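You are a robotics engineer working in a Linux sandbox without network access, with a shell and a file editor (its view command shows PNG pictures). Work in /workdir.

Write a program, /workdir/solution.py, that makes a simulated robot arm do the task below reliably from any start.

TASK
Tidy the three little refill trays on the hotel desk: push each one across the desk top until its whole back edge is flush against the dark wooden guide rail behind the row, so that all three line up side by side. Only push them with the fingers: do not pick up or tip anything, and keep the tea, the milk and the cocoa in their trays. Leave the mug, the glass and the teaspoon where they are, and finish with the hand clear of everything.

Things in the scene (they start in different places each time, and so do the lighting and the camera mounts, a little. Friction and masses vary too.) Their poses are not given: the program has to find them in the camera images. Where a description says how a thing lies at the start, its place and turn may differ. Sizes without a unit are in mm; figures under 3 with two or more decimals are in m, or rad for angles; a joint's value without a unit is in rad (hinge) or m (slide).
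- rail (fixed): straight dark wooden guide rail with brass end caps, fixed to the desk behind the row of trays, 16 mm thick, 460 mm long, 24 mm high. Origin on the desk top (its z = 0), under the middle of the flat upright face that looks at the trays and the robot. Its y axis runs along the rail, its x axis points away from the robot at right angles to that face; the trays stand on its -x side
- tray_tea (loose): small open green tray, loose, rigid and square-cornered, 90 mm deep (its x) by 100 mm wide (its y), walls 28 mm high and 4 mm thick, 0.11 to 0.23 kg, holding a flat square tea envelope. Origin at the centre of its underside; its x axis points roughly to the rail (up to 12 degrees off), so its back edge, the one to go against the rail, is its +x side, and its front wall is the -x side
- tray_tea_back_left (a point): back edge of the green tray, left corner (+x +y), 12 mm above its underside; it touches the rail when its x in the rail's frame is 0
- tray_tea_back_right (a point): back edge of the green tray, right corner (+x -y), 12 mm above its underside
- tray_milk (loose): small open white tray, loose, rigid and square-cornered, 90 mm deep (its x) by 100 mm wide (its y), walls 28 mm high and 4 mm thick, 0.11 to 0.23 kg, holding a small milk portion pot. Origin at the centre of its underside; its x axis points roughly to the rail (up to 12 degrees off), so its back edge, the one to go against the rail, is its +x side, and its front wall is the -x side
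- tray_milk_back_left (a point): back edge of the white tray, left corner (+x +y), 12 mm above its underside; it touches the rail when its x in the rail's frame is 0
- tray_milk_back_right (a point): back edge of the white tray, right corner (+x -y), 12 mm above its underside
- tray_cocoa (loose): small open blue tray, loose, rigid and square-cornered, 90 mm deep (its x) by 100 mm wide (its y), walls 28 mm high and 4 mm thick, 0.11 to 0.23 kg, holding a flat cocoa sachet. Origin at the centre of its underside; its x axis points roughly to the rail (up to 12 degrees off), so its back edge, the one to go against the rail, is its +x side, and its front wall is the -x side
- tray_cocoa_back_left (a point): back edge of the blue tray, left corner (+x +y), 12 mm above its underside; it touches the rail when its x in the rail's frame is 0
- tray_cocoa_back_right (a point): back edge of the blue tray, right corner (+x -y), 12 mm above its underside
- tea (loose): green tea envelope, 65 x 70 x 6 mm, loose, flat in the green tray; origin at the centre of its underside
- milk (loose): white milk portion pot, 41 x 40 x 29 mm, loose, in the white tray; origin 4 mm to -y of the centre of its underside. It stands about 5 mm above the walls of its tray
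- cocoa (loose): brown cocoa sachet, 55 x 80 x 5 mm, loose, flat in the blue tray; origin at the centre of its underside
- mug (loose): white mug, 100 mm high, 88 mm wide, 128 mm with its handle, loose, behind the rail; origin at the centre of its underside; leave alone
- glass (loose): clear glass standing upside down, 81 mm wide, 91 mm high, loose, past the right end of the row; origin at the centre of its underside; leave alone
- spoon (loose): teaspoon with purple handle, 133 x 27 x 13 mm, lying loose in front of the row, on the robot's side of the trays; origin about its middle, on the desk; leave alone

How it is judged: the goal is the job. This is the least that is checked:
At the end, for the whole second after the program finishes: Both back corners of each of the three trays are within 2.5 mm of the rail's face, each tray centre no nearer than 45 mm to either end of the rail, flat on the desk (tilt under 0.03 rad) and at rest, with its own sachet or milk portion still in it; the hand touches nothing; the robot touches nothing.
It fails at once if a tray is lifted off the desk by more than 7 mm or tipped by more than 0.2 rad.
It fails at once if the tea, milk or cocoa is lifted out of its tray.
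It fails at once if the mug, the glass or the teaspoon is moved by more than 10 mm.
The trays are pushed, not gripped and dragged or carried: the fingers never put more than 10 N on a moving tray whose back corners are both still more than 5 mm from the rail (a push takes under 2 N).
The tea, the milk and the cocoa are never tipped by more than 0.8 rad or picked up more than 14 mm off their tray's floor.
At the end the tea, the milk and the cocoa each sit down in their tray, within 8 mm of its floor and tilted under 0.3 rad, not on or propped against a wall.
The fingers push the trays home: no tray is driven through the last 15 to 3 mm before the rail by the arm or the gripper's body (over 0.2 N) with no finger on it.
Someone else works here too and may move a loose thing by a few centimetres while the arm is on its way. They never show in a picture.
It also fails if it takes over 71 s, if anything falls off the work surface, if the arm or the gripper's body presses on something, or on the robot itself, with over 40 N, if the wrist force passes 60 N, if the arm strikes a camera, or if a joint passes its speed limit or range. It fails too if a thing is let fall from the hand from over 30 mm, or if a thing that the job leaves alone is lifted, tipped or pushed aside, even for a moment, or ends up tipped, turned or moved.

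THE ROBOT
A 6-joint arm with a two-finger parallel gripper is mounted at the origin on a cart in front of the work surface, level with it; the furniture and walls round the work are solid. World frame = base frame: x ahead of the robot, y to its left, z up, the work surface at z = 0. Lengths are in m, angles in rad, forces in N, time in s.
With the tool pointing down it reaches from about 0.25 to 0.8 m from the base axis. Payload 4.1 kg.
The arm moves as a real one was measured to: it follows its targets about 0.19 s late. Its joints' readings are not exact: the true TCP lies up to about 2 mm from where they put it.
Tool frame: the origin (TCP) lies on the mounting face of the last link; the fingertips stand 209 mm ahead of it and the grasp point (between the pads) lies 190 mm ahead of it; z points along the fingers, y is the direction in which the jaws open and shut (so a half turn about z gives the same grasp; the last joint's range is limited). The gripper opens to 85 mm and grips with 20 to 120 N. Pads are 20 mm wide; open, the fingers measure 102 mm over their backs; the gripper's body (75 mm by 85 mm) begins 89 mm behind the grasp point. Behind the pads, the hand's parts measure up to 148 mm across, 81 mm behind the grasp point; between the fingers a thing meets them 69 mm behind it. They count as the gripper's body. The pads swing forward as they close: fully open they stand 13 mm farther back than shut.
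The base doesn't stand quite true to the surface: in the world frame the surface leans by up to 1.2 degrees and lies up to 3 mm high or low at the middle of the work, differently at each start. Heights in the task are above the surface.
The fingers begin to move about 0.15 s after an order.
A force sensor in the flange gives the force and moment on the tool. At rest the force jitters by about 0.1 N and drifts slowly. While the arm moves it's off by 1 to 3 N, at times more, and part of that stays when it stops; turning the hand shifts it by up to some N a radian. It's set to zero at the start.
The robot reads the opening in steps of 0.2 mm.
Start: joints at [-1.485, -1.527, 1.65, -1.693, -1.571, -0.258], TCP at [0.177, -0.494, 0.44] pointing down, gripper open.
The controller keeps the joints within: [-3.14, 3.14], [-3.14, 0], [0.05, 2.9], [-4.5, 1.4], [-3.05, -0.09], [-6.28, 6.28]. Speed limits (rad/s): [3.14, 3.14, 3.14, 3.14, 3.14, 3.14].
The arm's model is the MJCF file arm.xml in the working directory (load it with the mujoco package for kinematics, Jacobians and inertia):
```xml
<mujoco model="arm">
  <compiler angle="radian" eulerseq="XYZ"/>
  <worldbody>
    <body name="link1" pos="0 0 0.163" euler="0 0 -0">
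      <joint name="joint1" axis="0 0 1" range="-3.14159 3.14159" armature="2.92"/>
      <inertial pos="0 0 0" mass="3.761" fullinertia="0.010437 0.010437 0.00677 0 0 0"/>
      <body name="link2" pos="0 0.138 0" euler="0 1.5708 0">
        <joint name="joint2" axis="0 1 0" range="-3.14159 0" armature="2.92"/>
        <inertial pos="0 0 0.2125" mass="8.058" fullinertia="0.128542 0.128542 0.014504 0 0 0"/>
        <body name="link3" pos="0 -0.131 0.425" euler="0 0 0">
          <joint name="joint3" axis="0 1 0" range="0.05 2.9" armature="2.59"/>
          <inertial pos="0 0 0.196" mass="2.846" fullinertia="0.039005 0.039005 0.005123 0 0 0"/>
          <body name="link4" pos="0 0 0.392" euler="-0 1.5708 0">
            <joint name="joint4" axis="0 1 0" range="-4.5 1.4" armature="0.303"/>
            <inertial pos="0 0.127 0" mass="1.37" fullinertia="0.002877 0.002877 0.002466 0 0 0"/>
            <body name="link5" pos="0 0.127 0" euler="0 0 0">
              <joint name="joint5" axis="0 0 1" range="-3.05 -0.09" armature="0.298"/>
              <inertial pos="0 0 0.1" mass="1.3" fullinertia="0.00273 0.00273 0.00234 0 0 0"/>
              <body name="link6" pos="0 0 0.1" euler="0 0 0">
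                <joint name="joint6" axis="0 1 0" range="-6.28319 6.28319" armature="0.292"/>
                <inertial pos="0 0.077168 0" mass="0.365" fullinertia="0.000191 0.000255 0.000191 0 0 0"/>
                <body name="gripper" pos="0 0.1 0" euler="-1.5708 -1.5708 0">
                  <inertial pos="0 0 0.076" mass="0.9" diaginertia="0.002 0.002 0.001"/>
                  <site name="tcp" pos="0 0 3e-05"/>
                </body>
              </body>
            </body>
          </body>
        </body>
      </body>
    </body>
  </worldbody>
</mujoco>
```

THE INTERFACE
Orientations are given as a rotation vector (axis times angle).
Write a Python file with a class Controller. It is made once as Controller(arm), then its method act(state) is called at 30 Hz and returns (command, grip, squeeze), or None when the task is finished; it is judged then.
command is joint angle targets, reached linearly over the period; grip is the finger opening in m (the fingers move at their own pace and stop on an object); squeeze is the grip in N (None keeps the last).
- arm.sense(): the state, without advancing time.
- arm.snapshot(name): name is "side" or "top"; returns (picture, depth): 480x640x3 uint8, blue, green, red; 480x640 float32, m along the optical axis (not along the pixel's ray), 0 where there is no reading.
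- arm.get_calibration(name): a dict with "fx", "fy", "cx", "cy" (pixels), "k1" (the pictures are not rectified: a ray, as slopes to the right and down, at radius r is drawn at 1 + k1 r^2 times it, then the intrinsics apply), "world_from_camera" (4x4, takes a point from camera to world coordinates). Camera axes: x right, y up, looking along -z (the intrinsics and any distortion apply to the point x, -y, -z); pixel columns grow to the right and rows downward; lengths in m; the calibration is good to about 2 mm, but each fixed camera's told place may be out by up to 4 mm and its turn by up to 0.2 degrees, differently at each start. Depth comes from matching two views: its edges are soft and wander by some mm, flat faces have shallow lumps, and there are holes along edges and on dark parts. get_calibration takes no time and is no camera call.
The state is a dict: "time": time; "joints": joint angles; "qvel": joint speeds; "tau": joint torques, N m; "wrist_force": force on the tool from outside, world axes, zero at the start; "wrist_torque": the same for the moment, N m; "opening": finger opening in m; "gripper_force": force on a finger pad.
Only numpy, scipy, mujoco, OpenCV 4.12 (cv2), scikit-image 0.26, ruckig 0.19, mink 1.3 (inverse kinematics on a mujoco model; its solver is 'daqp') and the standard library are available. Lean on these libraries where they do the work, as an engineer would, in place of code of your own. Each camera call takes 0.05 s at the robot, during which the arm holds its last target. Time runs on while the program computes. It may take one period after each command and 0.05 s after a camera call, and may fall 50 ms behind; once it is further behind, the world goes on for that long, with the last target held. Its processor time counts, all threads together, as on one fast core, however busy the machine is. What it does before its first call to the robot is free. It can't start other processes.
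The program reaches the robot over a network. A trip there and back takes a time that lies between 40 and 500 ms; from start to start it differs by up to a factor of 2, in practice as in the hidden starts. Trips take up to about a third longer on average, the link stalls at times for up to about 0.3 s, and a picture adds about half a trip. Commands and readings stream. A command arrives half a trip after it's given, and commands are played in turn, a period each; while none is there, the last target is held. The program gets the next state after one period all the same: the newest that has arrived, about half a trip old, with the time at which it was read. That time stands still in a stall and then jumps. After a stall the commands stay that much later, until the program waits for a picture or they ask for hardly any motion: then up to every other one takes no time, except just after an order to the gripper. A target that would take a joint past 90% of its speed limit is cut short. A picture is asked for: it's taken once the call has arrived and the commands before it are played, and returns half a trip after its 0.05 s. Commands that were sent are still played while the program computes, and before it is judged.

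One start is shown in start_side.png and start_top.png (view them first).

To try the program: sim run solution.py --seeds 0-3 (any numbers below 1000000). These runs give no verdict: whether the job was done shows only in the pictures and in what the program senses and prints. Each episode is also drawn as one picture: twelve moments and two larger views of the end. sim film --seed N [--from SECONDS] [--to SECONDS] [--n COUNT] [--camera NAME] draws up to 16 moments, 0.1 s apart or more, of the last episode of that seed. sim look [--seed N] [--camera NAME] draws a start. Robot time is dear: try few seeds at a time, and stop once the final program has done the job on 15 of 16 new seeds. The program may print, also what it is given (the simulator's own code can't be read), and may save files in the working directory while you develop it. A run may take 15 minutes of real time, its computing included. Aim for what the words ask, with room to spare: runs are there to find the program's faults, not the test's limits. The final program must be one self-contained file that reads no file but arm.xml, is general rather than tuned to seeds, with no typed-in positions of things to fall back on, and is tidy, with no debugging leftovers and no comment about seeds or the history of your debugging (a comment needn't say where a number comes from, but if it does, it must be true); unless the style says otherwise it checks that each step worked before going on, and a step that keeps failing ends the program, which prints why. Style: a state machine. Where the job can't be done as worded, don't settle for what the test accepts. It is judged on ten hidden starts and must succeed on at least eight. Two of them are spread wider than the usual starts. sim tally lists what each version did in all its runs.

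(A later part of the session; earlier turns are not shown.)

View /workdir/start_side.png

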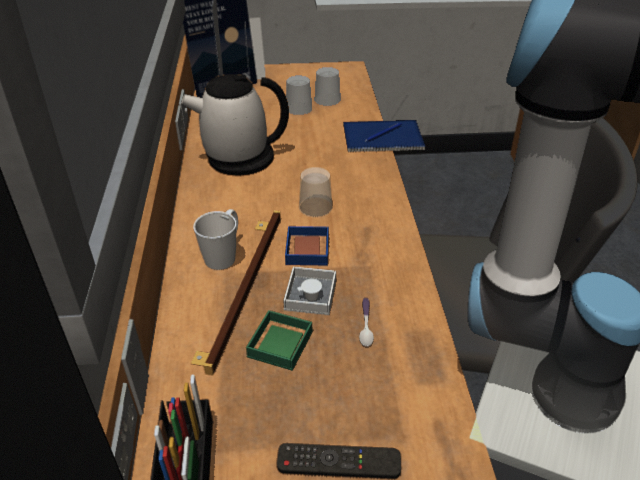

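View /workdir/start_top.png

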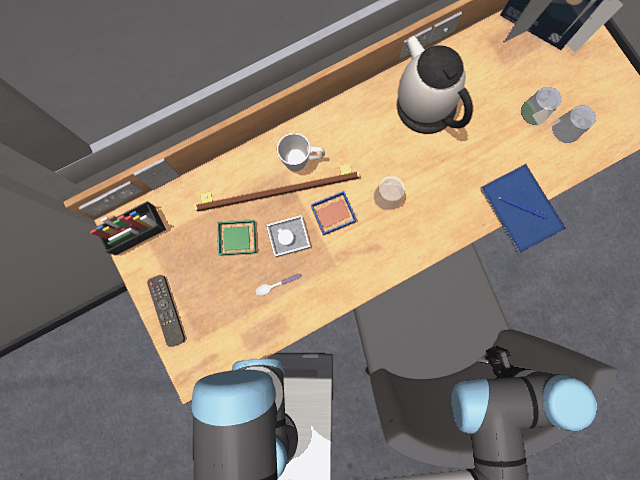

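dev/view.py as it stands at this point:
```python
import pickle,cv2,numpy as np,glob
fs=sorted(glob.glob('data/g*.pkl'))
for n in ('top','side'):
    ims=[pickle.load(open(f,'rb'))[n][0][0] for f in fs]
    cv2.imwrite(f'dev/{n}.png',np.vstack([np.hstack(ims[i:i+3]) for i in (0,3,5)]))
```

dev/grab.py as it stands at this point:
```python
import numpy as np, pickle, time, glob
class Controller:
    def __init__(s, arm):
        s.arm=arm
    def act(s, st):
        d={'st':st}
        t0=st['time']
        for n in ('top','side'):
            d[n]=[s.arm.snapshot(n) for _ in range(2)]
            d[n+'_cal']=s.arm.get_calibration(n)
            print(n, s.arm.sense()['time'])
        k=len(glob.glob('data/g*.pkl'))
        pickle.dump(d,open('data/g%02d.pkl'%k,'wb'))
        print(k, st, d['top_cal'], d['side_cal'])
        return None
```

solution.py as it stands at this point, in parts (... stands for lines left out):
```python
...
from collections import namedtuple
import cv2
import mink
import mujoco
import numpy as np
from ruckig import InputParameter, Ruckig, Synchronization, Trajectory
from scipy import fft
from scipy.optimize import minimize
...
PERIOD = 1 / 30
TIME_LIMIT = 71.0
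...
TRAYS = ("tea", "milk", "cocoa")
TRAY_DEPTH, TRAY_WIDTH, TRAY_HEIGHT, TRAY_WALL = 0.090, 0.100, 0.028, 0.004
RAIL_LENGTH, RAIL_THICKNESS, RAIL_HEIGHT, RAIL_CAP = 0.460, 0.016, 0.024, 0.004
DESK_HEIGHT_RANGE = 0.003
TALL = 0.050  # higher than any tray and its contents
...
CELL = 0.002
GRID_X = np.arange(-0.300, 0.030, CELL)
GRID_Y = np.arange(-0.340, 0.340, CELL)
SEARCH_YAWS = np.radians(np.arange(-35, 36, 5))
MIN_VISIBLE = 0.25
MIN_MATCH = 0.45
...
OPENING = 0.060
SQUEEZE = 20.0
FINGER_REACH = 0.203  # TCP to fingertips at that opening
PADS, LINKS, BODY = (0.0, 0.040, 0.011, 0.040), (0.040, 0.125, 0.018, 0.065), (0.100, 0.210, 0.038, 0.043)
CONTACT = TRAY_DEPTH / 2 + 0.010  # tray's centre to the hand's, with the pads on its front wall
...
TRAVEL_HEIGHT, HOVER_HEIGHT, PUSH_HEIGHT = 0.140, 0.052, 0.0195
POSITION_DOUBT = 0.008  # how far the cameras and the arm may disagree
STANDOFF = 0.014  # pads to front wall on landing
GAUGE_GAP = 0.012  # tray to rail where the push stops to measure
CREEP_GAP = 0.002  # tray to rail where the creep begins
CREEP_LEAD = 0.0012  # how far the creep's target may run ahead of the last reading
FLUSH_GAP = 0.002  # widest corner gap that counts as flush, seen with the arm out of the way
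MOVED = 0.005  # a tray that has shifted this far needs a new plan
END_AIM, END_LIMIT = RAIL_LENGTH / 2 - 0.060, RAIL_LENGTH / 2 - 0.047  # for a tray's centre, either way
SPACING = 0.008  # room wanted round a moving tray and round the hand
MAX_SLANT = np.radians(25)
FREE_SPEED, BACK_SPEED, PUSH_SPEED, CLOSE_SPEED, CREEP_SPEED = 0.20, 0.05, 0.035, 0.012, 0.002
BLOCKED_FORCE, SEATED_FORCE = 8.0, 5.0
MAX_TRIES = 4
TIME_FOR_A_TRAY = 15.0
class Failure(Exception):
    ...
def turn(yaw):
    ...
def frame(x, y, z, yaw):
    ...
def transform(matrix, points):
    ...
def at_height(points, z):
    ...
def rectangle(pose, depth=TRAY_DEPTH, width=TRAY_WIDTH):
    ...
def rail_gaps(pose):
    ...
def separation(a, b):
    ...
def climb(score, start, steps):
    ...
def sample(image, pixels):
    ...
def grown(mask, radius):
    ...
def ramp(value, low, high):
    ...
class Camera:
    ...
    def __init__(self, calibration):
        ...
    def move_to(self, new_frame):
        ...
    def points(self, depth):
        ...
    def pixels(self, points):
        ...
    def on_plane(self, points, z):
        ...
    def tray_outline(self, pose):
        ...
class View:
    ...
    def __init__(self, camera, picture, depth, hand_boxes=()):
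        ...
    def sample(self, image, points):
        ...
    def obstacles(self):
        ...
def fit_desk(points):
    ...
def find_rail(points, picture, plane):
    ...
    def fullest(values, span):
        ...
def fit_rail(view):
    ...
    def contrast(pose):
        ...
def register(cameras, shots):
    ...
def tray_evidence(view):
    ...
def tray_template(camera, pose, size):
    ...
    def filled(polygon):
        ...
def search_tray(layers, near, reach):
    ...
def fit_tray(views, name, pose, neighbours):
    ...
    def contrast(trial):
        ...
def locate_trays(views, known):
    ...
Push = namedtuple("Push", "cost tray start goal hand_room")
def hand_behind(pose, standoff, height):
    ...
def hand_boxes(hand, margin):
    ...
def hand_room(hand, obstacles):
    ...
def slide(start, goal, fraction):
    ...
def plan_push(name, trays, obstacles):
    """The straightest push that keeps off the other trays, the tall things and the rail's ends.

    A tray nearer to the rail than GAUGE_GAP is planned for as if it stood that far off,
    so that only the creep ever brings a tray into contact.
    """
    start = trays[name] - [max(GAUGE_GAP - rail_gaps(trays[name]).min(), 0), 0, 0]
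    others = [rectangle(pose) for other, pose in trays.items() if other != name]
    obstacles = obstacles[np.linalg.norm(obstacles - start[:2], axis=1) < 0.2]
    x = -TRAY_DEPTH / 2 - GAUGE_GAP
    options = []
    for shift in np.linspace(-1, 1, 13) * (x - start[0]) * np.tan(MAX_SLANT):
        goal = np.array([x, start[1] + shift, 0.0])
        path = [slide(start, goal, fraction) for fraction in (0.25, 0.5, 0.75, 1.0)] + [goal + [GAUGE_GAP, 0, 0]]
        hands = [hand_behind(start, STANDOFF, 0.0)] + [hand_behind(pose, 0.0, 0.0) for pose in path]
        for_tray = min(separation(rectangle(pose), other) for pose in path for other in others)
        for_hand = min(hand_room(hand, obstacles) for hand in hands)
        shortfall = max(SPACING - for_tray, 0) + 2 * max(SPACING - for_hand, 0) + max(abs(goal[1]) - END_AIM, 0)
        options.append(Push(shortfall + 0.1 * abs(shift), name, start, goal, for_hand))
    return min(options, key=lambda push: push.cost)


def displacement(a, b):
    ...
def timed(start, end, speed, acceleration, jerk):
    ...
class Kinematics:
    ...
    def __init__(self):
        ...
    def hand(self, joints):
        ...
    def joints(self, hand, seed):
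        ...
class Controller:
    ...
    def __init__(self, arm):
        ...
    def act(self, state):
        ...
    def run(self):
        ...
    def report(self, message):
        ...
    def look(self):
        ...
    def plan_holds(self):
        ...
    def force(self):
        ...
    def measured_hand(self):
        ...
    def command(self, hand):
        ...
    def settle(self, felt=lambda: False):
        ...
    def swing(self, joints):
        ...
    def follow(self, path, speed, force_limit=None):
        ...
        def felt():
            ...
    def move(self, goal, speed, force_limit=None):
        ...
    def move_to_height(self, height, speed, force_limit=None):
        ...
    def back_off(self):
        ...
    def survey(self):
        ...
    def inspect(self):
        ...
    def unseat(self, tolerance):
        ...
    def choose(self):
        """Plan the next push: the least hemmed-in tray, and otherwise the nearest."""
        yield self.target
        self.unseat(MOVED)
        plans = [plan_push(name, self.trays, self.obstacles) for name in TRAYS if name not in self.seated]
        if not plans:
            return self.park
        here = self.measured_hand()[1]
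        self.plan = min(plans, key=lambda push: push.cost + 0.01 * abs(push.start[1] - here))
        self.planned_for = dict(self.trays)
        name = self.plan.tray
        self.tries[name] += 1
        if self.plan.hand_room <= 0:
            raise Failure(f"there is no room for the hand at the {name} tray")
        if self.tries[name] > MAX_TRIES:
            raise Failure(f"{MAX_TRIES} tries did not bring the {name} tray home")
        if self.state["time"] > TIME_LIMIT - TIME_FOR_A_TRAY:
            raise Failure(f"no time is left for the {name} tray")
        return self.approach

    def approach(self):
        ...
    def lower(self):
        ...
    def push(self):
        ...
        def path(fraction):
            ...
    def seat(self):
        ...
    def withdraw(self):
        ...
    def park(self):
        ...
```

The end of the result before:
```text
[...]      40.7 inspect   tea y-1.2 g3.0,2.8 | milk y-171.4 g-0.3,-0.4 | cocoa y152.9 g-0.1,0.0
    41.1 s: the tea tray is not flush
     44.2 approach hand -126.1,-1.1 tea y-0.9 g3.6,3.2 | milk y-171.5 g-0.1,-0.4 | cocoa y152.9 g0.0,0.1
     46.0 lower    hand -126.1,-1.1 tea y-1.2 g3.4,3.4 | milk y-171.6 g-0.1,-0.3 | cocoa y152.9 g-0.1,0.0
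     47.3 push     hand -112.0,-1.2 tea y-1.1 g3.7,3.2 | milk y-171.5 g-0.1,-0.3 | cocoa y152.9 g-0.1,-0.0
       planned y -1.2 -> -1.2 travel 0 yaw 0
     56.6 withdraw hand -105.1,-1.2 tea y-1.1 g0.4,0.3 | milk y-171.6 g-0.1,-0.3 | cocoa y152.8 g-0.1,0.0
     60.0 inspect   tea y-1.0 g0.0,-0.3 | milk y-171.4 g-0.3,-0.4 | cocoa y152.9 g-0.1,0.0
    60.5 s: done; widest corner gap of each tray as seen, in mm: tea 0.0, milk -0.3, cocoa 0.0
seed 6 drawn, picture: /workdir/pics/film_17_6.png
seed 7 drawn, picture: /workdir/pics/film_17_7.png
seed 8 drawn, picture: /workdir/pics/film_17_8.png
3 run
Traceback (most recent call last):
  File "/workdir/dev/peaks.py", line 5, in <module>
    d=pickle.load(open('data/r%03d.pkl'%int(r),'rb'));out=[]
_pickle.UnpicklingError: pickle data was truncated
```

```bash
cd /workdir; rm data/r006.pkl data/r007.pkl data/r008.pkl 2>/dev/null; python - <<'E'
s=open('solution.py').read()
def rep(a,b):
    global s
    assert s.count(a)==1,a
    s=s.replace(a,b)
rep('''    x = -TRAY_DEPTH / 2 - GAUGE_GAP
    options''','''    landing = hand_behind(start, STANDOFF, PUSH_HEIGHT)
    for_pads = min(separation(rectangle(landing, 2 * PADS[2], 2 * PADS[3]), other) for other in others)
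    x = -TRAY_DEPTH / 2 - GAUGE_GAP
    options''')
rep("hands = [hand_behind(start, STANDOFF, 0.0)] + [hand_behind(pose, 0.0, 0.0) for pose in path]","hands = [landing] + [hand_behind(pose, 0.0, PUSH_HEIGHT) for pose in path]")
rep("for_hand = min(hand_room(hand, obstacles) for hand in hands)","for_hand = min(for_pads, *(hand_room(hand, obstacles) for hand in hands))")
rep("key=lambda push: push.cost + 0.01 * abs(push.start[1] - here))","key=lambda push: (push.hand_room <= 0, push.cost + 0.01 * abs(push.start[1] - here)))")
rep("return min(options, key=lambda push: push.cost)","return min(options, key=lambda push: (push.hand_room <= 0, push.cost))")
open('solution.py','w').write(s)
E
cat solution.py; awk 'length>120' solution.py; python -m pyflakes solution.py 2>&1 | head
cat > dev/t5.py <<'E'
import sys;sys.path.insert(0,'.')
from solution import *
rng=np.random.default_rng(1);res=[]
while len(res)<300:
    T={n:np.array([rng.uniform(-.145,-.08),y+rng.uniform(-.015,.015),rng.uniform(-.26,.26)]) for n,y in zip(TRAYS,(-.138,0,.14))}
    a=rng.uniform(0,6.28);T[TRAYS[rng.integers(3)]]+=[.04*np.cos(a),.04*np.sin(a),rng.uniform(-.15,.15)]
    if min(separation(rectangle(T[a]),rectangle(T[b])) for a in T for b in T if a<b)<.002 or min(rail_gaps(p).min() for p in T.values())<.002: continue
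    todo=list(TRAYS);room=1;hr=1
    while todo:
        p=min((plan_push(n,T,np.empty((0,2))) for n in todo),key=lambda p:(p.hand_room<=0,p.cost));todo.remove(p.tray)
        room=min(room,min(separation(rectangle(q),rectangle(T[o])) for o in T if o!=p.tray for q in [slide(p.start,p.goal,f) for f in np.linspace(.1,1,10)]+[p.goal+[.012,0,0]]));hr=min(hr,p.hand_room);T[p.tray]=p.goal+[.012,0,0]
    res.append((room,hr,max(abs(p[1]) for p in T.values())))
r=np.array(res)*1e3;print('tray room',np.percentile(r[:,0],[0,1,5]),'pad room',np.percentile(r[:,1],[0,1,5]),'|y|',np.percentile(r[:,2],[95,99,100]))
E
python dev/t5.py
```

```text
"""Push three refill trays flush against a guide rail.

Both cameras are registered to the rail, so the trays are measured relative to
it whatever the error of the camera mounts. The hand points down with its
fingers apart and pushes a tray's front wall with the sides of both pads, which
squares the tray. The last millimetres are made slowly, until the wrist feels
the rail. Controller is the state machine that runs the job.

Unless stated otherwise, poses are in the rail's frame: x towards and through
the rail's face, y along it, z up from the desk. A tray's pose is (x, y, yaw);
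the hand's is (x, y, z, yaw) of the point midway between the fingertips.
"""
from collections import namedtuple

import cv2
import mink
import mujoco
import numpy as np
from ruckig import InputParameter, Ruckig, Synchronization, Trajectory
from scipy import fft
from scipy.optimize import minimize

cv2.setNumThreads(1)

PERIOD = 1 / 30
TIME_LIMIT = 71.0

# The things on the desk.
TRAYS = ("tea", "milk", "cocoa")
TRAY_DEPTH, TRAY_WIDTH, TRAY_HEIGHT, TRAY_WALL = 0.090, 0.100, 0.028, 0.004
RAIL_LENGTH, RAIL_THICKNESS, RAIL_HEIGHT, RAIL_CAP = 0.460, 0.016, 0.024, 0.004
DESK_HEIGHT_RANGE = 0.003
TALL = 0.050  # higher than any tray and its contents

# The plan view in which trays are searched for.
CELL = 0.002
GRID_X = np.arange(-0.300, 0.030, CELL)
GRID_Y = np.arange(-0.340, 0.340, CELL)
SEARCH_YAWS = np.radians(np.arange(-35, 36, 5))
MIN_VISIBLE = 0.25
MIN_MATCH = 0.45

# The hand. Its envelope is a stack of (bottom, top, half depth, half width) above the fingertips.
OPENING = 0.060
SQUEEZE = 20.0
FINGER_REACH = 0.203  # TCP to fingertips at that opening
PADS, LINKS, BODY = (0.0, 0.040, 0.011, 0.040), (0.040, 0.125, 0.018, 0.065), (0.100, 0.210, 0.038, 0.043)
CONTACT = TRAY_DEPTH / 2 + 0.010  # tray's centre to the hand's, with the pads on its front wall

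# Fingertip heights: over the mug and the glass; over the trays; over the teaspoon but below the rims.
TRAVEL_HEIGHT, HOVER_HEIGHT, PUSH_HEIGHT = 0.140, 0.052, 0.0195

POSITION_DOUBT = 0.008  # how far the cameras and the arm may disagree
STANDOFF = 0.014  # pads to front wall on landing
GAUGE_GAP = 0.012  # tray to rail where the push stops to measure
CREEP_GAP = 0.002  # tray to rail where the creep begins
CREEP_LEAD = 0.0012  # how far the creep's target may run ahead of the last reading
FLUSH_GAP = 0.002  # widest corner gap that counts as flush, seen with the arm out of the way
MOVED = 0.005  # a tray that has shifted this far needs a new plan
END_AIM, END_LIMIT = RAIL_LENGTH / 2 - 0.060, RAIL_LENGTH / 2 - 0.047  # for a tray's centre, either way
SPACING = 0.008  # room wanted round a moving tray and round the hand
MAX_SLANT = np.radians(25)

FREE_SPEED, BACK_SPEED, PUSH_SPEED, CLOSE_SPEED, CREEP_SPEED = 0.20, 0.05, 0.035, 0.012, 0.002
BLOCKED_FORCE, SEATED_FORCE = 8.0, 5.0
MAX_TRIES = 4
TIME_FOR_A_TRAY = 15.0


class Failure(Exception):
    """The job cannot go on; the message says why."""


# ---------------------------------------------------------------- geometry

def turn(yaw):
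    c, s = np.cos(yaw), np.sin(yaw)
    return np.array([[c, -s], [s, c]])


def frame(x, y, z, yaw):
    matrix = np.eye(4)
    matrix[:2, :2] = turn(yaw)
    matrix[:3, 3] = x, y, z
    return matrix


def transform(matrix, points):
    return points @ matrix[:3, :3].T + matrix[:3, 3]


def at_height(points, z):
    return np.concatenate([points, np.full(points.shape[:-1] + (1,), z)], axis=-1)


def rectangle(pose, depth=TRAY_DEPTH, width=TRAY_WIDTH):
    """Corners, anticlockwise from the back right one."""
    corners = np.array([[1, -1], [1, 1], [-1, 1], [-1, -1]]) * [depth / 2, width / 2]
    return corners @ turn(pose[-1]).T + pose[:2]


def rail_gaps(pose):
    """Distances of a tray's two back corners from the rail's face."""
    return -rectangle(pose)[:2, 0]


def separation(a, b):
    """Gap between two rectangles, negative if they overlap."""
    axes = np.vstack([np.diff(a[:3], axis=0), np.diff(b[:3], axis=0)])
    axes /= np.linalg.norm(axes, axis=1, keepdims=True)
    on_a, on_b = a @ axes.T, b @ axes.T
    return np.maximum(on_a.min(0) - on_b.max(0), on_b.min(0) - on_a.max(0)).max()


def climb(score, start, steps):
    """The local maximum of score near start, a planar pose."""
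    steps = np.asarray(steps)
    result = minimize(lambda d: -score(start + d * steps), np.zeros(3), method="Nelder-Mead",
                      options={"initial_simplex": np.vstack([np.zeros(3), np.eye(3)]) - 0.25,
                               "xatol": 0.03, "fatol": np.inf, "maxfev": 120})
    return start + result.x * steps


# -------------------------------------------------------------- perception

def sample(image, pixels):
    """Bilinear look-up; zero outside the picture."""
    pixels = pixels.astype(np.float32)
    values = cv2.remap(image, pixels if pixels.ndim == 3 else pixels[None], None, cv2.INTER_LINEAR)
    return values if pixels.ndim == 3 else values[0]


def grown(mask, radius):
    return cv2.dilate(mask.astype(np.uint8), np.ones((2 * radius + 1,) * 2)) > 0


def ramp(value, low, high):
    return np.clip((value - low) / (high - low), 0, 1)


class Camera:
    """A fixed camera, placed in whichever frame it has last been moved to."""

    def __init__(self, calibration):
        self.focal = np.array([calibration["fx"], calibration["fy"]])
        self.centre = np.array([calibration["cx"], calibration["cy"]])
        self.k1 = calibration["k1"]
        drawn = (np.dstack(np.meshgrid(np.arange(640), np.arange(480))) - self.centre) / self.focal
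        slopes = drawn
        for _ in range(4):
            slopes = drawn / (1 + self.k1 * (slopes ** 2).sum(-1, keepdims=True))
        self.rays = at_height(slopes * [1, -1], -1.0).astype(np.float32)
        self.pose = np.array(calibration["world_from_camera"])
        self.inverse = np.linalg.inv(self.pose)

    def move_to(self, new_frame):
        """Express the camera in new_frame, which is given in the present frame."""
        self.inverse = self.inverse @ new_frame
        self.pose = np.linalg.inv(self.inverse)

    def points(self, depth):
        points = cv2.transform(self.rays * depth[..., None], self.pose[:3])
        points[depth <= 0] = np.nan
        return points

    def pixels(self, points):
        local = transform(self.inverse, points)
        slopes = local[..., :2] * [-1, 1] / local[..., 2:]
        drawn = slopes * (1 + self.k1 * (slopes ** 2).sum(-1, keepdims=True))
        return drawn * self.focal + self.centre

    def on_plane(self, points, z):
        """Where the sight lines through points cross the level z."""
        eye = self.pose[:3, 3]
        return eye[:2] + (points[..., :2] - eye[:2]) * (eye[2] - z) / (eye[2] - points[..., 2:])

    def tray_outline(self, pose):
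        """A tray's silhouette at the level of its rim, anticlockwise."""
        rim = rectangle(pose)
        corners = np.vstack([rim, self.on_plane(at_height(rim, 0.0), TRAY_HEIGHT)])
        return corners[cv2.convexHull(corners.astype(np.float32), returnPoints=False)[:, 0]]


class View:
    """One picture, with colours relative to the desk's and a mask of what can be trusted."""

    def __init__(self, camera, picture, depth, hand_boxes=()):
        self.camera = camera
        self.points = camera.points(depth)
        sparse = self.points[::4, ::4]
        desk = (np.abs(sparse) < [0.3, 0.3, 0.02]).all(-1)
        if desk.sum() < 200:
            raise Failure("a camera does not see the desk")
        self.points[..., 2] -= np.median(sparse[desk][:, 2])
        self.colour = picture.astype(np.float32) / np.median(picture[::4, ::4][desk], axis=0).astype(np.float32)

        self.hand = np.zeros(depth.shape, np.uint8)
        for box in hand_boxes:
            cv2.fillConvexPoly(self.hand, cv2.convexHull(camera.pixels(box).round().astype(np.int32)), 1)
        height = self.points[..., 2]
        holes = cv2.morphologyEx((depth <= 0).astype(np.uint8), cv2.MORPH_OPEN, np.ones((5, 5)))
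        hidden = grown((height > TALL) | (height < -0.03) | holes, 3) | self.hand
        self.visible = (1 - hidden).astype(np.float32)

    def sample(self, image, points):
        return sample(image, self.camera.pixels(points))

    def obstacles(self):
        """(x, y) of points on things as tall as the mug or the glass; whatever is higher is the arm."""
        height = self.points[..., 2]
        tall = (height > TALL) & ~grown((height > TRAVEL_HEIGHT) | self.hand, 4)
        solid = cv2.erode(tall.astype(np.uint8), np.ones((3, 3))) > 0
        xy = self.points[solid][::2, :2]
        return xy[(np.abs(xy) < 0.4).all(axis=1)]


def fit_desk(points):
    """Slopes and height (a, b, c) of the plane z = a x + b y + c within the arm's reach."""
    points = points[::3, ::3].reshape(-1, 3)
    reach = np.hypot(points[:, 0], points[:, 1])
    points = points[(np.abs(points[:, 2]) < 0.03) & (points[:, 0] > 0.25) & (reach < 0.85)].astype(float)
    if len(points) < 500:
        raise Failure("the desk is not in view")
    design = at_height(points[:, :2], 1.0)
    keep = np.ones(len(points), bool)
    for tolerance in (0.012, 0.008, 0.005, 0.005, 0.005):
        plane = np.linalg.lstsq(design[keep], points[keep, 2], rcond=None)[0]
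        keep = np.abs(design @ plane - points[:, 2]) < tolerance
    return plane


def find_rail(points, picture, plane):
    """Rough world pose (x, y, yaw) of the dark, low strip that has the rail's length."""
    height = points[..., 2] - points[..., :2] @ plane[:2] - plane[2]
    green, red = picture[..., 1].astype(float), picture[..., 2].astype(float)
    desk_red = np.median(red[np.abs(height) < 0.003])
    low = (height > 0.008) & ~grown(height > TALL, 5)
    xy = points[low & (red < 0.75 * desk_red) & (red > 1.25 * green)][:, :2].astype(float)
    if len(xy) < 200:
        raise Failure("the rail is not in view")

    def fullest(values, span):
        """Which values lie in the interval of length span that holds the most of them."""
        ordered = np.sort(values)
        first = ordered[np.argmax(np.searchsorted(ordered, ordered + span) - np.arange(len(ordered)))]
        return (values >= first) & (values < first + span)

    strips = (xy[fullest(xy @ turn(yaw)[:, 0], RAIL_THICKNESS + 0.008)] for yaw in np.radians(np.arange(-60, 60)))
    strip = max(strips, key=len)
    along = np.linalg.eigh(np.cov(strip.T))[1][:, 1]
    strip = strip[fullest(strip @ along, RAIL_LENGTH + 0.01)]
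    along = np.linalg.eigh(np.cov(strip.T))[1][:, 1]
    yaw = np.arctan(-along[0] / along[1])
    start, end = np.percentile(strip @ turn(yaw), [1, 99], axis=0)
    if end[1] - start[1] < RAIL_LENGTH - 0.05:
        raise Failure("the rail is not in view")
    return np.array([*turn(yaw) @ ((start + end) / 2 - [RAIL_THICKNESS / 2, 0]), yaw])


def fit_rail(view):
    """Pose of the rail near the frame's origin, from its long edges and its end caps."""
    brightness = cv2.GaussianBlur(view.colour[..., 1] + view.colour[..., 2], (0, 0), 0.6)
    half, step = RAIL_LENGTH / 2 - RAIL_CAP, 0.0015
    along, across = np.linspace(-0.9 * half, 0.9 * half, 90), np.linspace(0.003, RAIL_THICKNESS - 0.003, 10)
    faces_camera = view.camera.pose[0, 3] < 0
    near, far = (0.0, RAIL_HEIGHT) if faces_camera else (RAIL_HEIGHT, 0.0)
    edges = [(0.0, along, near, (-1, 0, 0)), (RAIL_THICKNESS, along, far, (1, 0, 0)),
             (across, half, RAIL_HEIGHT, (0, 1, 0)), (across, -half, RAIL_HEIGHT, (0, -1, 0))]
    points = [np.column_stack(np.broadcast_arrays(x, y, z)) for x, y, z, _ in edges]
    normals = np.vstack([np.tile(edge[3], (len(p), 1)) for edge, p in zip(edges, points)])
    points = np.vstack(points)
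    probes = np.stack([points + step * normals, points - step * normals])
    weights = view.sample(view.visible, points)

    def contrast(pose):
        outside, inside = view.sample(brightness, transform(frame(pose[0], pose[1], 0, pose[2]), probes))
        return weights @ (outside - inside) / weights.sum()

    shifts = np.arange(-0.020, 0.021, 0.002)
    pose = max((np.array([x, 0, yaw]) for x in shifts for yaw in (-0.012, 0, 0.012)), key=contrast)
    pose = max((pose + [0, y, 0] for y in shifts), key=contrast)
    pose = climb(contrast, pose, (0.001, 0.002, 0.005))
    if not contrast(pose) > 0.25:
        raise Failure("the rail's edges cannot be made out")
    return pose


def register(cameras, shots):
    """Move each camera to the rail's frame as it sees it; return that frame in the world."""
    clouds = {name: cameras[name].points(depth) for name, (_, depth) in shots.items()}
    planes = {name: fit_desk(cloud) for name, cloud in clouds.items()}
    x, y, yaw = find_rail(clouds["top"], shots["top"][0], planes["top"])

    # Depth gives the desk's lean well but its height poorly: that is drawn towards the nominal zero.
    plane = np.mean(list(planes.values()), axis=0)
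    origin = np.array([x, y])
    middle = origin - turn(yaw)[:, 0] * TRAY_DEPTH
    level = np.clip(0.3 * (plane[:2] @ middle + plane[2]), -DESK_HEIGHT_RANGE, DESK_HEIGHT_RANGE)
    rough = frame(x, y, level + plane[:2] @ (origin - middle), yaw)
    rough[:3, :3] = cv2.Rodrigues(np.array([plane[1], -plane[0], 0.0]))[0] @ rough[:3, :3]

    fits = []
    for name, camera in cameras.items():
        camera.move_to(rough)
        x, y, yaw = fit_rail(View(camera, *shots[name]))
        camera.move_to(frame(x, y, 0, yaw))
        fits.append((x, y, yaw))
    x, y, yaw = np.mean(fits, axis=0)
    return rough @ frame(x, y, 0, yaw)


def tray_evidence(view):
    """Plan views at rim level, one per tray: +1 for its colour, -1 for another, 0 where hidden."""
    grid = at_height(np.dstack(np.meshgrid(GRID_X, GRID_Y, indexing="ij")), TRAY_HEIGHT)
    pixels = view.camera.pixels(grid)
    colour, visible = sample(view.colour, pixels), sample(view.visible, pixels)
    total = colour.sum(-1)
    blue, green, red = np.moveaxis(colour, -1, 0) / (total + 0.05)
    cool = blue - red
    greenish = ramp(green - red - 0.6 * cool, -0.015, 0.015)
    likeness = {
        "tea": ramp(cool, 0.05, 0.11) * greenish,
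        "milk": ramp(cool, 0.06, 0.12) * ramp(cool, 0.36, 0.30) * (1 - greenish) * ramp(total, 0.9, 1.4),
        "cocoa": ramp(cool, 0.16, 0.30) * (1 - greenish),
    }
    return {name: (2 * value - 1) * visible for name, value in likeness.items()}, visible


def tray_template(camera, pose, size):
    """Plan view of a tray: positive on its walls, negative just outside its silhouette."""
    def filled(polygon):
        mask = np.zeros((size, size), np.uint8)
        cells = (polygon - pose[:2])[:, ::-1] / CELL + size // 2
        return cv2.fillConvexPoly(mask, (16 * cells).round().astype(np.int32), 1, shift=4)

    inner = rectangle(pose, TRAY_DEPTH - 3 * TRAY_WALL, TRAY_WIDTH - 3 * TRAY_WALL)
    body = filled(camera.tray_outline(pose))
    floor = filled(inner) & filled(camera.on_plane(at_height(inner, TRAY_WALL), TRAY_HEIGHT))
    walls, around = body - floor, cv2.dilate(body, np.ones((7, 7))) - body
< truncated lines 340-455 >
...r fraction in (0.25, 0.5, 0.75, 1.0)] + [goal + [GAUGE_GAP, 0, 0]]
        hands = [landing] + [hand_behind(pose, 0.0, PUSH_HEIGHT) for pose in path]
        for_tray = min(separation(rectangle(pose), other) for pose in path for other in others)
        for_hand = min(for_pads, *(hand_room(hand, obstacles) for hand in hands))
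        shortfall = max(SPACING - for_tray, 0) + 2 * max(SPACING - for_hand, 0) + max(abs(goal[1]) - END_AIM, 0)
        options.append(Push(shortfall + 0.1 * abs(shift), name, start, goal, for_hand))
    return min(options, key=lambda push: (push.hand_room <= 0, push.cost))


def displacement(a, b):
    """The farthest that any corner of a tray moves between two poses."""
    return np.linalg.norm(rectangle(a) - rectangle(b), axis=1).max()


# ------------------------------------------------------------------ motion

def timed(start, end, speed, acceleration, jerk):
    """A straight, jerk-limited move from rest to rest, sampled every period."""
    count = len(start)
    request, trajectory = InputParameter(count), Trajectory(count)
    request.current_position, request.target_position = list(start), list(end)
    request.max_velocity = [speed] * count
    request.max_acceleration = [acceleration] * count
    request.max_jerk = [jerk] * count
    request.synchronization = Synchronization.Phase
    Ruckig(count).calculate(request, trajectory)
    times = np.arange(PERIOD, trajectory.duration, PERIOD)
    return [np.array(trajectory.at_time(t)[0]) for t in times] + [np.array(end)]


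class Kinematics:
    """Converts between joint angles and the hand's pose in the rail's frame."""

    def __init__(self):
        self.configuration = mink.Configuration(mujoco.MjModel.from_xml_path("arm.xml"))
        self.task = mink.FrameTask("tcp", "site", position_cost=1.0, orientation_cost=0.3, lm_damping=0.1)
        self.limits = [mink.ConfigurationLimit(self.configuration.model)]
        self.hand_from_tcp = np.diag([1.0, -1.0, -1.0, 1.0])
        self.hand_from_tcp[2, 3] = FINGER_REACH
        self.world_from_rail = np.eye(4)

    def hand(self, joints):
        self.configuration.update(joints)
        tcp = self.configuration.get_transform_frame_to_world("tcp", "site").as_matrix()
        hand = np.linalg.inv(self.world_from_rail) @ tcp @ np.linalg.inv(self.hand_from_tcp)
        return np.array([*hand[:3, 3], np.arctan2(hand[1, 0], hand[0, 0])])

    def joints(self, hand, seed):
        self.configuration.update(seed)
        self.task.set_target(mink.SE3.from_matrix(self.world_from_rail @ frame(*hand) @ self.hand_from_tcp))
        for _ in range(100):
            if np.abs(self.task.compute_error(self.configuration)).max() < 1e-5:
                return self.configuration.q
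            step = mink.solve_ik(self.configuration, [self.task], 1.0, "daqp", damping=1e-6, limits=self.limits)
            self.configuration.integrate_inplace(step, 0.3 / max(np.abs(step).max(), 0.3))
        raise Failure(f"the hand cannot reach {np.round(hand, 3)}")


# ----------------------------------------------------------- state machine

class Controller:
    """Each state is a generator that yields joint targets and returns the next state.

    survey -> inspect -> [choose -> approach -> lower -> push -> seat -> withdraw] x 3 -> park -> inspect

    A step whose check fails leads back to choose, by way of withdraw if the fingers are down,
    or of park and inspect if the tray is lost from view.
    """

    def __init__(self, arm):
        self.arm = arm
        self.cameras = {name: Camera(arm.get_calibration(name)) for name in ("top", "side")}
        self.kinematics = Kinematics()
        self.state = None
        self.parking = None  # joint angles at the start
        self.target = None  # joint angles last commanded
        self.hand = None  # hand pose last commanded; None while the arm is parked
        self.trays = {}  # poses as last seen
        self.obstacles = np.empty((0, 2))
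        self.seated = set()  # trays that have been felt against the rail
        self.tries = dict.fromkeys(TRAYS, 0)
        self.plan = None
        self.planned_for = {}  # the trays' poses when the plan was made
        self.gap = None  # how far the pushed tray still has to go, at least
        self.machine = self.run()

    def act(self, state):
        self.state = state
        target = next(self.machine, None)
        return None if target is None else (target, OPENING, SQUEEZE)

    def run(self):
        self.target = self.parking = np.array(self.state["joints"])
        step = self.survey
        try:
            while step:
                step = yield from step()
        except Failure as failure:
            self.report(f"stopping, because {failure}")
            if self.hand is not None:
                yield from self.back_off()

    def report(self, message):
        print(f"{self.state['time']:.1f} s: {message}")

    # Sensing.

    def look(self):
        """Update the scene from both cameras, afresh if the arm is parked; return the trays seen."""
        shots = {name: self.arm.snapshot(name) for name in self.cameras}
        if self.hand is None:
            self.trays, self.obstacles = {}, np.empty((0, 2))
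        boxes = () if self.hand is None else hand_boxes(self.hand, 0.004)
        views = {name: View(self.cameras[name], *shot, boxes) for name, shot in shots.items()}
        found = locate_trays(list(views.values()), self.trays)
        self.trays.update(found)
        self.obstacles = np.vstack([self.obstacles, views["top"].obstacles()])
        return set(found)

    def plan_holds(self):
        """Whether the plan still fits what was last seen: someone may have moved things."""
        moved = [name for name in TRAYS if displacement(self.planned_for[name], self.trays[name]) > MOVED]
        if moved:
            self.report(f"the {moved[0]} tray has been moved")
            return False
        self.plan = plan_push(self.plan.tray, self.planned_for, self.obstacles)
        return self.plan.hand_room > 0

    def force(self):
        return self.state["wrist_force"] @ self.kinematics.world_from_rail[:3, :3]

    def measured_hand(self):
        return self.kinematics.hand(self.state["joints"])

    # Moves.

    def command(self, hand):
        self.target = self.kinematics.joints(hand, self.target)
        self.hand = np.array(hand)
        return self.target

    def settle(self, felt=lambda: False):
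        """Hold the target until the arm rests on it; False if felt() comes true first."""
        for _ in range(round(3 / PERIOD)):
            if felt():
                return False
            if (np.abs(self.state["joints"] - self.target).max() < 0.002
                    and np.abs(self.state["qvel"]).max() < 0.01):
                return True
            yield self.target
        raise Failure("the arm does not reach its target")

    def swing(self, joints):
        for self.target in timed(self.target, joints, 1.1, 2.0, 8.0):
            yield self.target

    def follow(self, path, speed, force_limit=None):
        """Move the hand along path(0..1). With a force limit, wait for its arrival,
        and return False, having stopped, if the force changes by more than that."""
        poses = np.array([path(fraction) for fraction in np.linspace(0, 1, 11)])
        length = max(np.linalg.norm(np.diff(poses * [1, 1, 1, 0.1], axis=0), axis=1).sum(), 1e-6)
        rest = self.force()

        def felt():
            return force_limit is not None and np.linalg.norm(self.force() - rest) > force_limit

        for travelled, in timed([0.0], [length], speed, 4 * speed, 30 * speed):
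            if felt():
                break
            yield self.command(path(travelled / length))
        if force_limit is None or (yield from self.settle(felt)):
            return True
        yield self.command(self.measured_hand())
        return False

    def move(self, goal, speed, force_limit=None):
        start = self.hand
        return (yield from self.follow(lambda fraction: start + fraction * (goal - start), speed, force_limit))

    def move_to_height(self, height, speed, force_limit=None):
        return (yield from self.move(np.array([*self.hand[:2], height, self.hand[3]]), speed, force_limit))

    def back_off(self):
        """Draw the fingers away from the tray and up over the rims."""
        if self.hand[2] < TRAY_HEIGHT:
            yield from self.move(self.hand - [*(0.008 * turn(self.hand[3])[:, 0]), 0, 0], BACK_SPEED)
        yield from self.move_to_height(max(HOVER_HEIGHT, self.hand[2]), FREE_SPEED)

    # States.

    def survey(self):
        """Find the desk and the rail."""
        shots = {name: self.arm.snapshot(name) for name in self.cameras}
        self.kinematics.world_from_rail = register(self.cameras, shots)
        yield self.target
        return self.inspect

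    def inspect(self):
        """With the arm out of the way, find all the trays; finish if each is both felt and seen flush."""
        for _ in range(MAX_TRIES):
            missing = set(TRAYS) - self.look()
            yield self.target
            if not missing:
                break
        else:
            raise Failure(f"the {min(missing)} tray cannot be found")
        self.unseat(FLUSH_GAP)
        if len(self.seated) < len(TRAYS):
            return self.choose
        for name, pose in self.trays.items():
            if abs(pose[1]) > END_LIMIT:
                raise Failure(f"the {name} tray is against the rail but could not be steered in from its end")
        gaps = ", ".join(f"{name} {1000 * rail_gaps(pose).max():.1f}" for name, pose in self.trays.items())
        self.report(f"done; widest corner gap of each tray as seen, in mm: {gaps}")
        return None

    def unseat(self, tolerance):
        """Put back on the list any tray that is seen to stand off the rail."""
        for name in sorted(self.seated):
            if rail_gaps(self.trays[name]).max() > tolerance:
                self.report(f"the {name} tray is not flush")
                self.seated.remove(name)

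    def choose(self):
        """Plan the next push: the least hemmed-in tray, and otherwise the nearest."""
        yield self.target
        self.unseat(MOVED)
        plans = [plan_push(name, self.trays, self.obstacles) for name in TRAYS if name not in self.seated]
        if not plans:
            return self.park
        here = self.measured_hand()[1]
        self.plan = min(plans, key=lambda push: (push.hand_room <= 0, push.cost + 0.01 * abs(push.start[1] - here)))
        self.planned_for = dict(self.trays)
        name = self.plan.tray
        self.tries[name] += 1
        if self.plan.hand_room <= 0:
            raise Failure(f"there is no room for the hand at the {name} tray")
        if self.tries[name] > MAX_TRIES:
            raise Failure(f"{MAX_TRIES} tries did not bring the {name} tray home")
        if self.state["time"] > TIME_LIMIT - TIME_FOR_A_TRAY:
            raise Failure(f"no time is left for the {name} tray")
        return self.approach

    def approach(self):
        """Hover over the spot in front of the tray and check that all is as planned."""
        if self.hand is None:
            above = hand_behind(self.plan.start, STANDOFF, TRAVEL_HEIGHT)
            yield from self.swing(self.kinematics.joints(above, self.target))
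            self.hand = above
        yield from self.move(hand_behind(self.plan.start, STANDOFF, HOVER_HEIGHT), FREE_SPEED)
        yield from self.settle()
        if self.plan.tray not in self.look():
            self.report(f"the {self.plan.tray} tray is lost from view")
            return self.park
        return self.lower if self.plan_holds() else self.choose

    def lower(self):
        """Bring the fingertips down in front of the tray's wall and check once more."""
        yield self.target
        if not (yield from self.move_to_height(PUSH_HEIGHT, PUSH_SPEED, BLOCKED_FORCE)):
            self.report("the fingers met something on the way down")
            return self.park
        self.look()
        return self.push if self.plan_holds() else self.withdraw

    def push(self):
        """Push the tray to just short of the rail, turning it square on the way."""
        yield self.target
        name, start, goal = self.plan.tray, self.plan.start, self.plan.goal
        run_up = STANDOFF / (STANDOFF + max(displacement(start, goal), 0.001))

        def path(fraction):
            if fraction < run_up:
                return hand_behind(start, STANDOFF * (1 - fraction / run_up), PUSH_HEIGHT)
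            return hand_behind(slide(start, goal, (fraction - run_up) / (1 - run_up)), 0.0, PUSH_HEIGHT)

        if not (yield from self.follow(path, PUSH_SPEED, BLOCKED_FORCE)):
            self.report(f"the {name} tray is blocked")
            return self.withdraw
        self.trays[name] = goal  # where to search for it
        seen = name in self.look()
        ahead, aside = self.trays[name][:2] - goal[:2]
        if ahead < -POSITION_DOUBT or abs(aside) > TRAY_WIDTH / 4:
            self.report(f"the {name} tray did not follow the fingers")
            return self.withdraw
        self.gap = rail_gaps(self.trays[name]).mean() if seen else GAUGE_GAP - POSITION_DOUBT
        return self.seat

    def seat(self):
        """Close most of the measured gap, then creep on until the wrist feels the rail."""
        yield self.target
        name, forward = self.plan.tray, np.array([1.0, 0, 0, 0])
        limit = self.hand[0] + max(self.gap, GAUGE_GAP) + POSITION_DOUBT
        rest = self.force()[0]
        near = self.hand + forward * max(self.gap - CREEP_GAP, 0)
        if not (yield from self.move(near, CLOSE_SPEED, BLOCKED_FORCE)):
            self.report(f"the {name} tray stopped short")
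            return self.withdraw
        for _ in range(round(1.5 * (limit - self.hand[0]) / CREEP_SPEED / PERIOD)):
            if rest - self.force()[0] > SEATED_FORCE:
                self.seated.add(name)
                return self.withdraw
            if self.hand[0] > limit:
                break
            keeping_up = self.hand[0] - self.measured_hand()[0] < CREEP_LEAD
            yield self.command(self.hand + forward * CREEP_SPEED * PERIOD * keeping_up)
        self.report(f"the rail was not felt behind the {name} tray")
        return self.withdraw

    def withdraw(self):
        """Leave the tray and see where things stand."""
        yield from self.back_off()
        yield from self.settle()
        self.look()
        return self.choose

    def park(self):
        """Take the hand clear of the desk and out of the cameras' way."""
        yield from self.move_to_height(TRAVEL_HEIGHT, FREE_SPEED)
        yield from self.swing(self.parking)
        self.hand = None
        yield from self.settle()
        return self.inspect
tray room [4.04477934 4.46651702 6.04344252] pad room [ 7.35383924  8.40483932 14.45190035] |y| [169.79835617 170.6199604  184.94446607]
```

```bash
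cd /workdir; python - <<'E'
s=open('solution.py').read()
def rep(a,b):
    global s
    assert s.count(a)==1,a
    s=s.replace(a,b)
rep('''Both cameras are registered to the rail, so the trays are measured relative to
it whatever the error of the camera mounts. The hand points down with its
fingers apart and pushes a tray's front wall with the sides of both pads, which
squares the tray. The last millimetres are made slowly, until the wrist feels
the rail. Controller is the state machine that runs the job.
''','''Both cameras are registered to the rail and the trays are measured relative to
it, which cancels most of the error of the camera mounts. The hand points down
with its fingers apart and pushes a tray's front wall with the sides of both
pads, which squares the tray. The last millimetres are made slowly, until the
wrist feels the rail. Controller is the state machine that runs the job.
''')
rep('''    or of park and inspect if the tray is lost from view.
''','''    or of park and inspect if the scene is not what was last seen. Pictures take time, so a state
    that follows one first yields the held target to get fresh readings.
''')
rep('''        for self.target in timed(self.target, joints, 1.1, 2.0, 8.0):
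            yield self.target
''','''        for target in timed(self.target, joints, JOINT_SPEED, 2 * JOINT_SPEED, 8 * JOINT_SPEED):
            self.target = target
            yield target
''')
rep("BLOCKED_FORCE, SEATED_FORCE =","JOINT_SPEED = 1.1\nBLOCKED_FORCE, SEATED_FORCE =")
rep("MIN_VISIBLE = 0.25\nMIN_MATCH = 0.45\n","MIN_VISIBLE = 0.25  # share of a tray that the better placed camera must see\nMIN_MATCH = 0.45  # 1 is a perfect match of what is seen, 0 is bare desk\n")
open('solution.py','w').write(s)
from solution import *
print(timed([0.],[1e-6],.2,.8,6))
E
rm -rf __pycache__; sim run solution.py --seeds 100-103
```

```text
[array([1.e-06])]
seed 100: ran (43.93 s, 0.83 s of it while the program computed)
  peaks (forces smoothed over 0.04 s; joint_speed as a share of its limit): {'wrist_N': 12.2, 'joint_speed': 0.34}
  printed:
    42.6 s: done; widest corner gap of each tray as seen, in mm: tea -1.8, milk -0.5, cocoa -3.1
seed 101: ran (42.59 s, 0.88 s of it while the program computed)
  peaks (forces smoothed over 0.04 s; joint_speed as a share of its limit): {'wrist_N': 11.55, 'joint_speed': 0.35}
  printed:
    41.2 s: done; widest corner gap of each tray as seen, in mm: tea -0.5, milk -0.4, cocoa -0.1
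seed 102: ran (41.94 s, 0.78 s of it while the program computed)
  peaks (forces smoothed over 0.04 s; joint_speed as a share of its limit): {'wrist_N': 10.94, 'joint_speed': 0.35}
  printed:
    40.6 s: done; widest corner gap of each tray as seen, in mm: tea -1.7, milk -2.0, cocoa -1.9
seed 103: ran (42.42 s, 1.13 s of it while the program computed)
  peaks (forces smoothed over 0.04 s; joint_speed as a share of its limit): {'wrist_N': 10.39, 'joint_speed': 0.35}
  printed:
    41.1 s: done; widest corner gap of each tray as seen, in mm: tea -0.3, milk -0.7, cocoa -0.5
seed 100 drawn, picture: /workdir/pics/film_21_100.png
seed 101 drawn, picture: /workdir/pics/film_21_101.png
seed 102 drawn, picture: /workdir/pics/film_21_102.png
seed 103 drawn, picture: /workdir/pics/film_21_103.png
4 run
```

View /workdir/pics/film_21_100.png

```bash
cd /workdir; sim run dev/grab.py --seeds 100-100 | head -1; sim run dev/grab.py --seeds 102-102 | head -1; cat > dev/t6.py <<'E'
import sys,pickle,glob;sys.path.insert(0,'.')
from solution import *
rows=[]
for fn in sorted(glob.glob('data/g*.pkl'))[-2:]+['data/g03.pkl','data/g04.pkl']:
    d=pickle.load(open(fn,'rb'));cams={n:Camera(d[n+'_cal']) for n in('top','side')};shots={n:d[n][0] for n in cams}
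    W=register(cams,shots);row=[]
    for n,c in cams.items():
        X,Y=np.mgrid[.03:-.03:-.0002,.25:-.25:-.00055];im=sample(shots[n][0],c.pixels(at_height(np.dstack([X,Y]),RAIL_HEIGHT)))
        for x in(0,.016): im[int((.03-x)/.0002),::6]=255,255,0
        p=c.on_plane(np.array([0,0,0.]),RAIL_HEIGHT);im[int((.03-p[0])/.0002),::6]=0,255,0
        row.append(im)
    rows.append(np.hstack(row))
cv2.imwrite('dev/o.png',np.vstack(rows))
E
python dev/t6.py
```

View /workdir/dev/o.png

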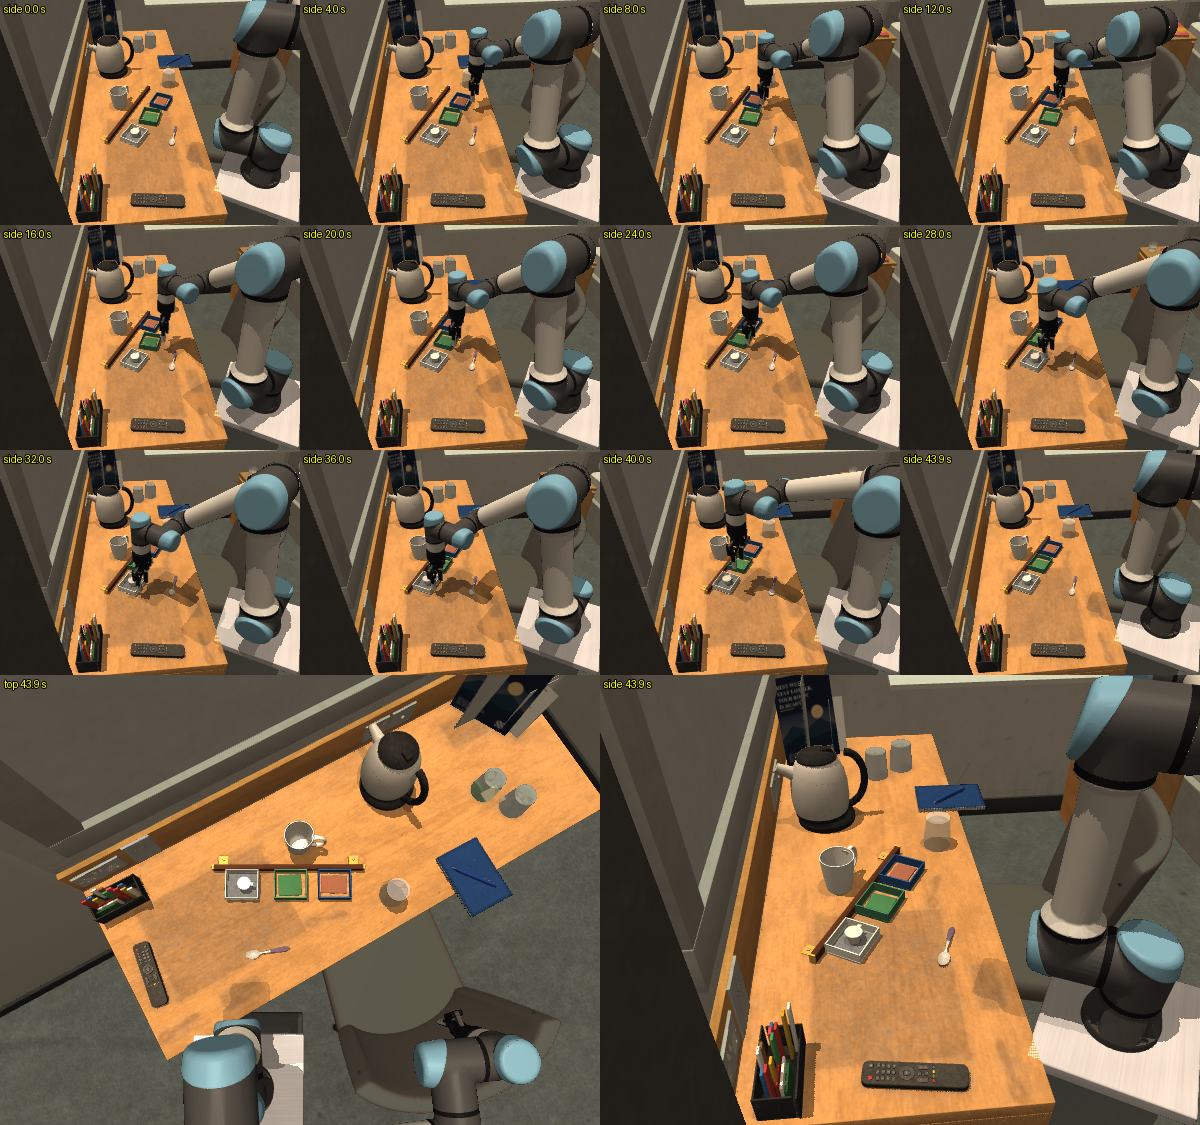

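```text
seed 100: ran (1.87 s)
seed 102: ran (1.76 s)
```

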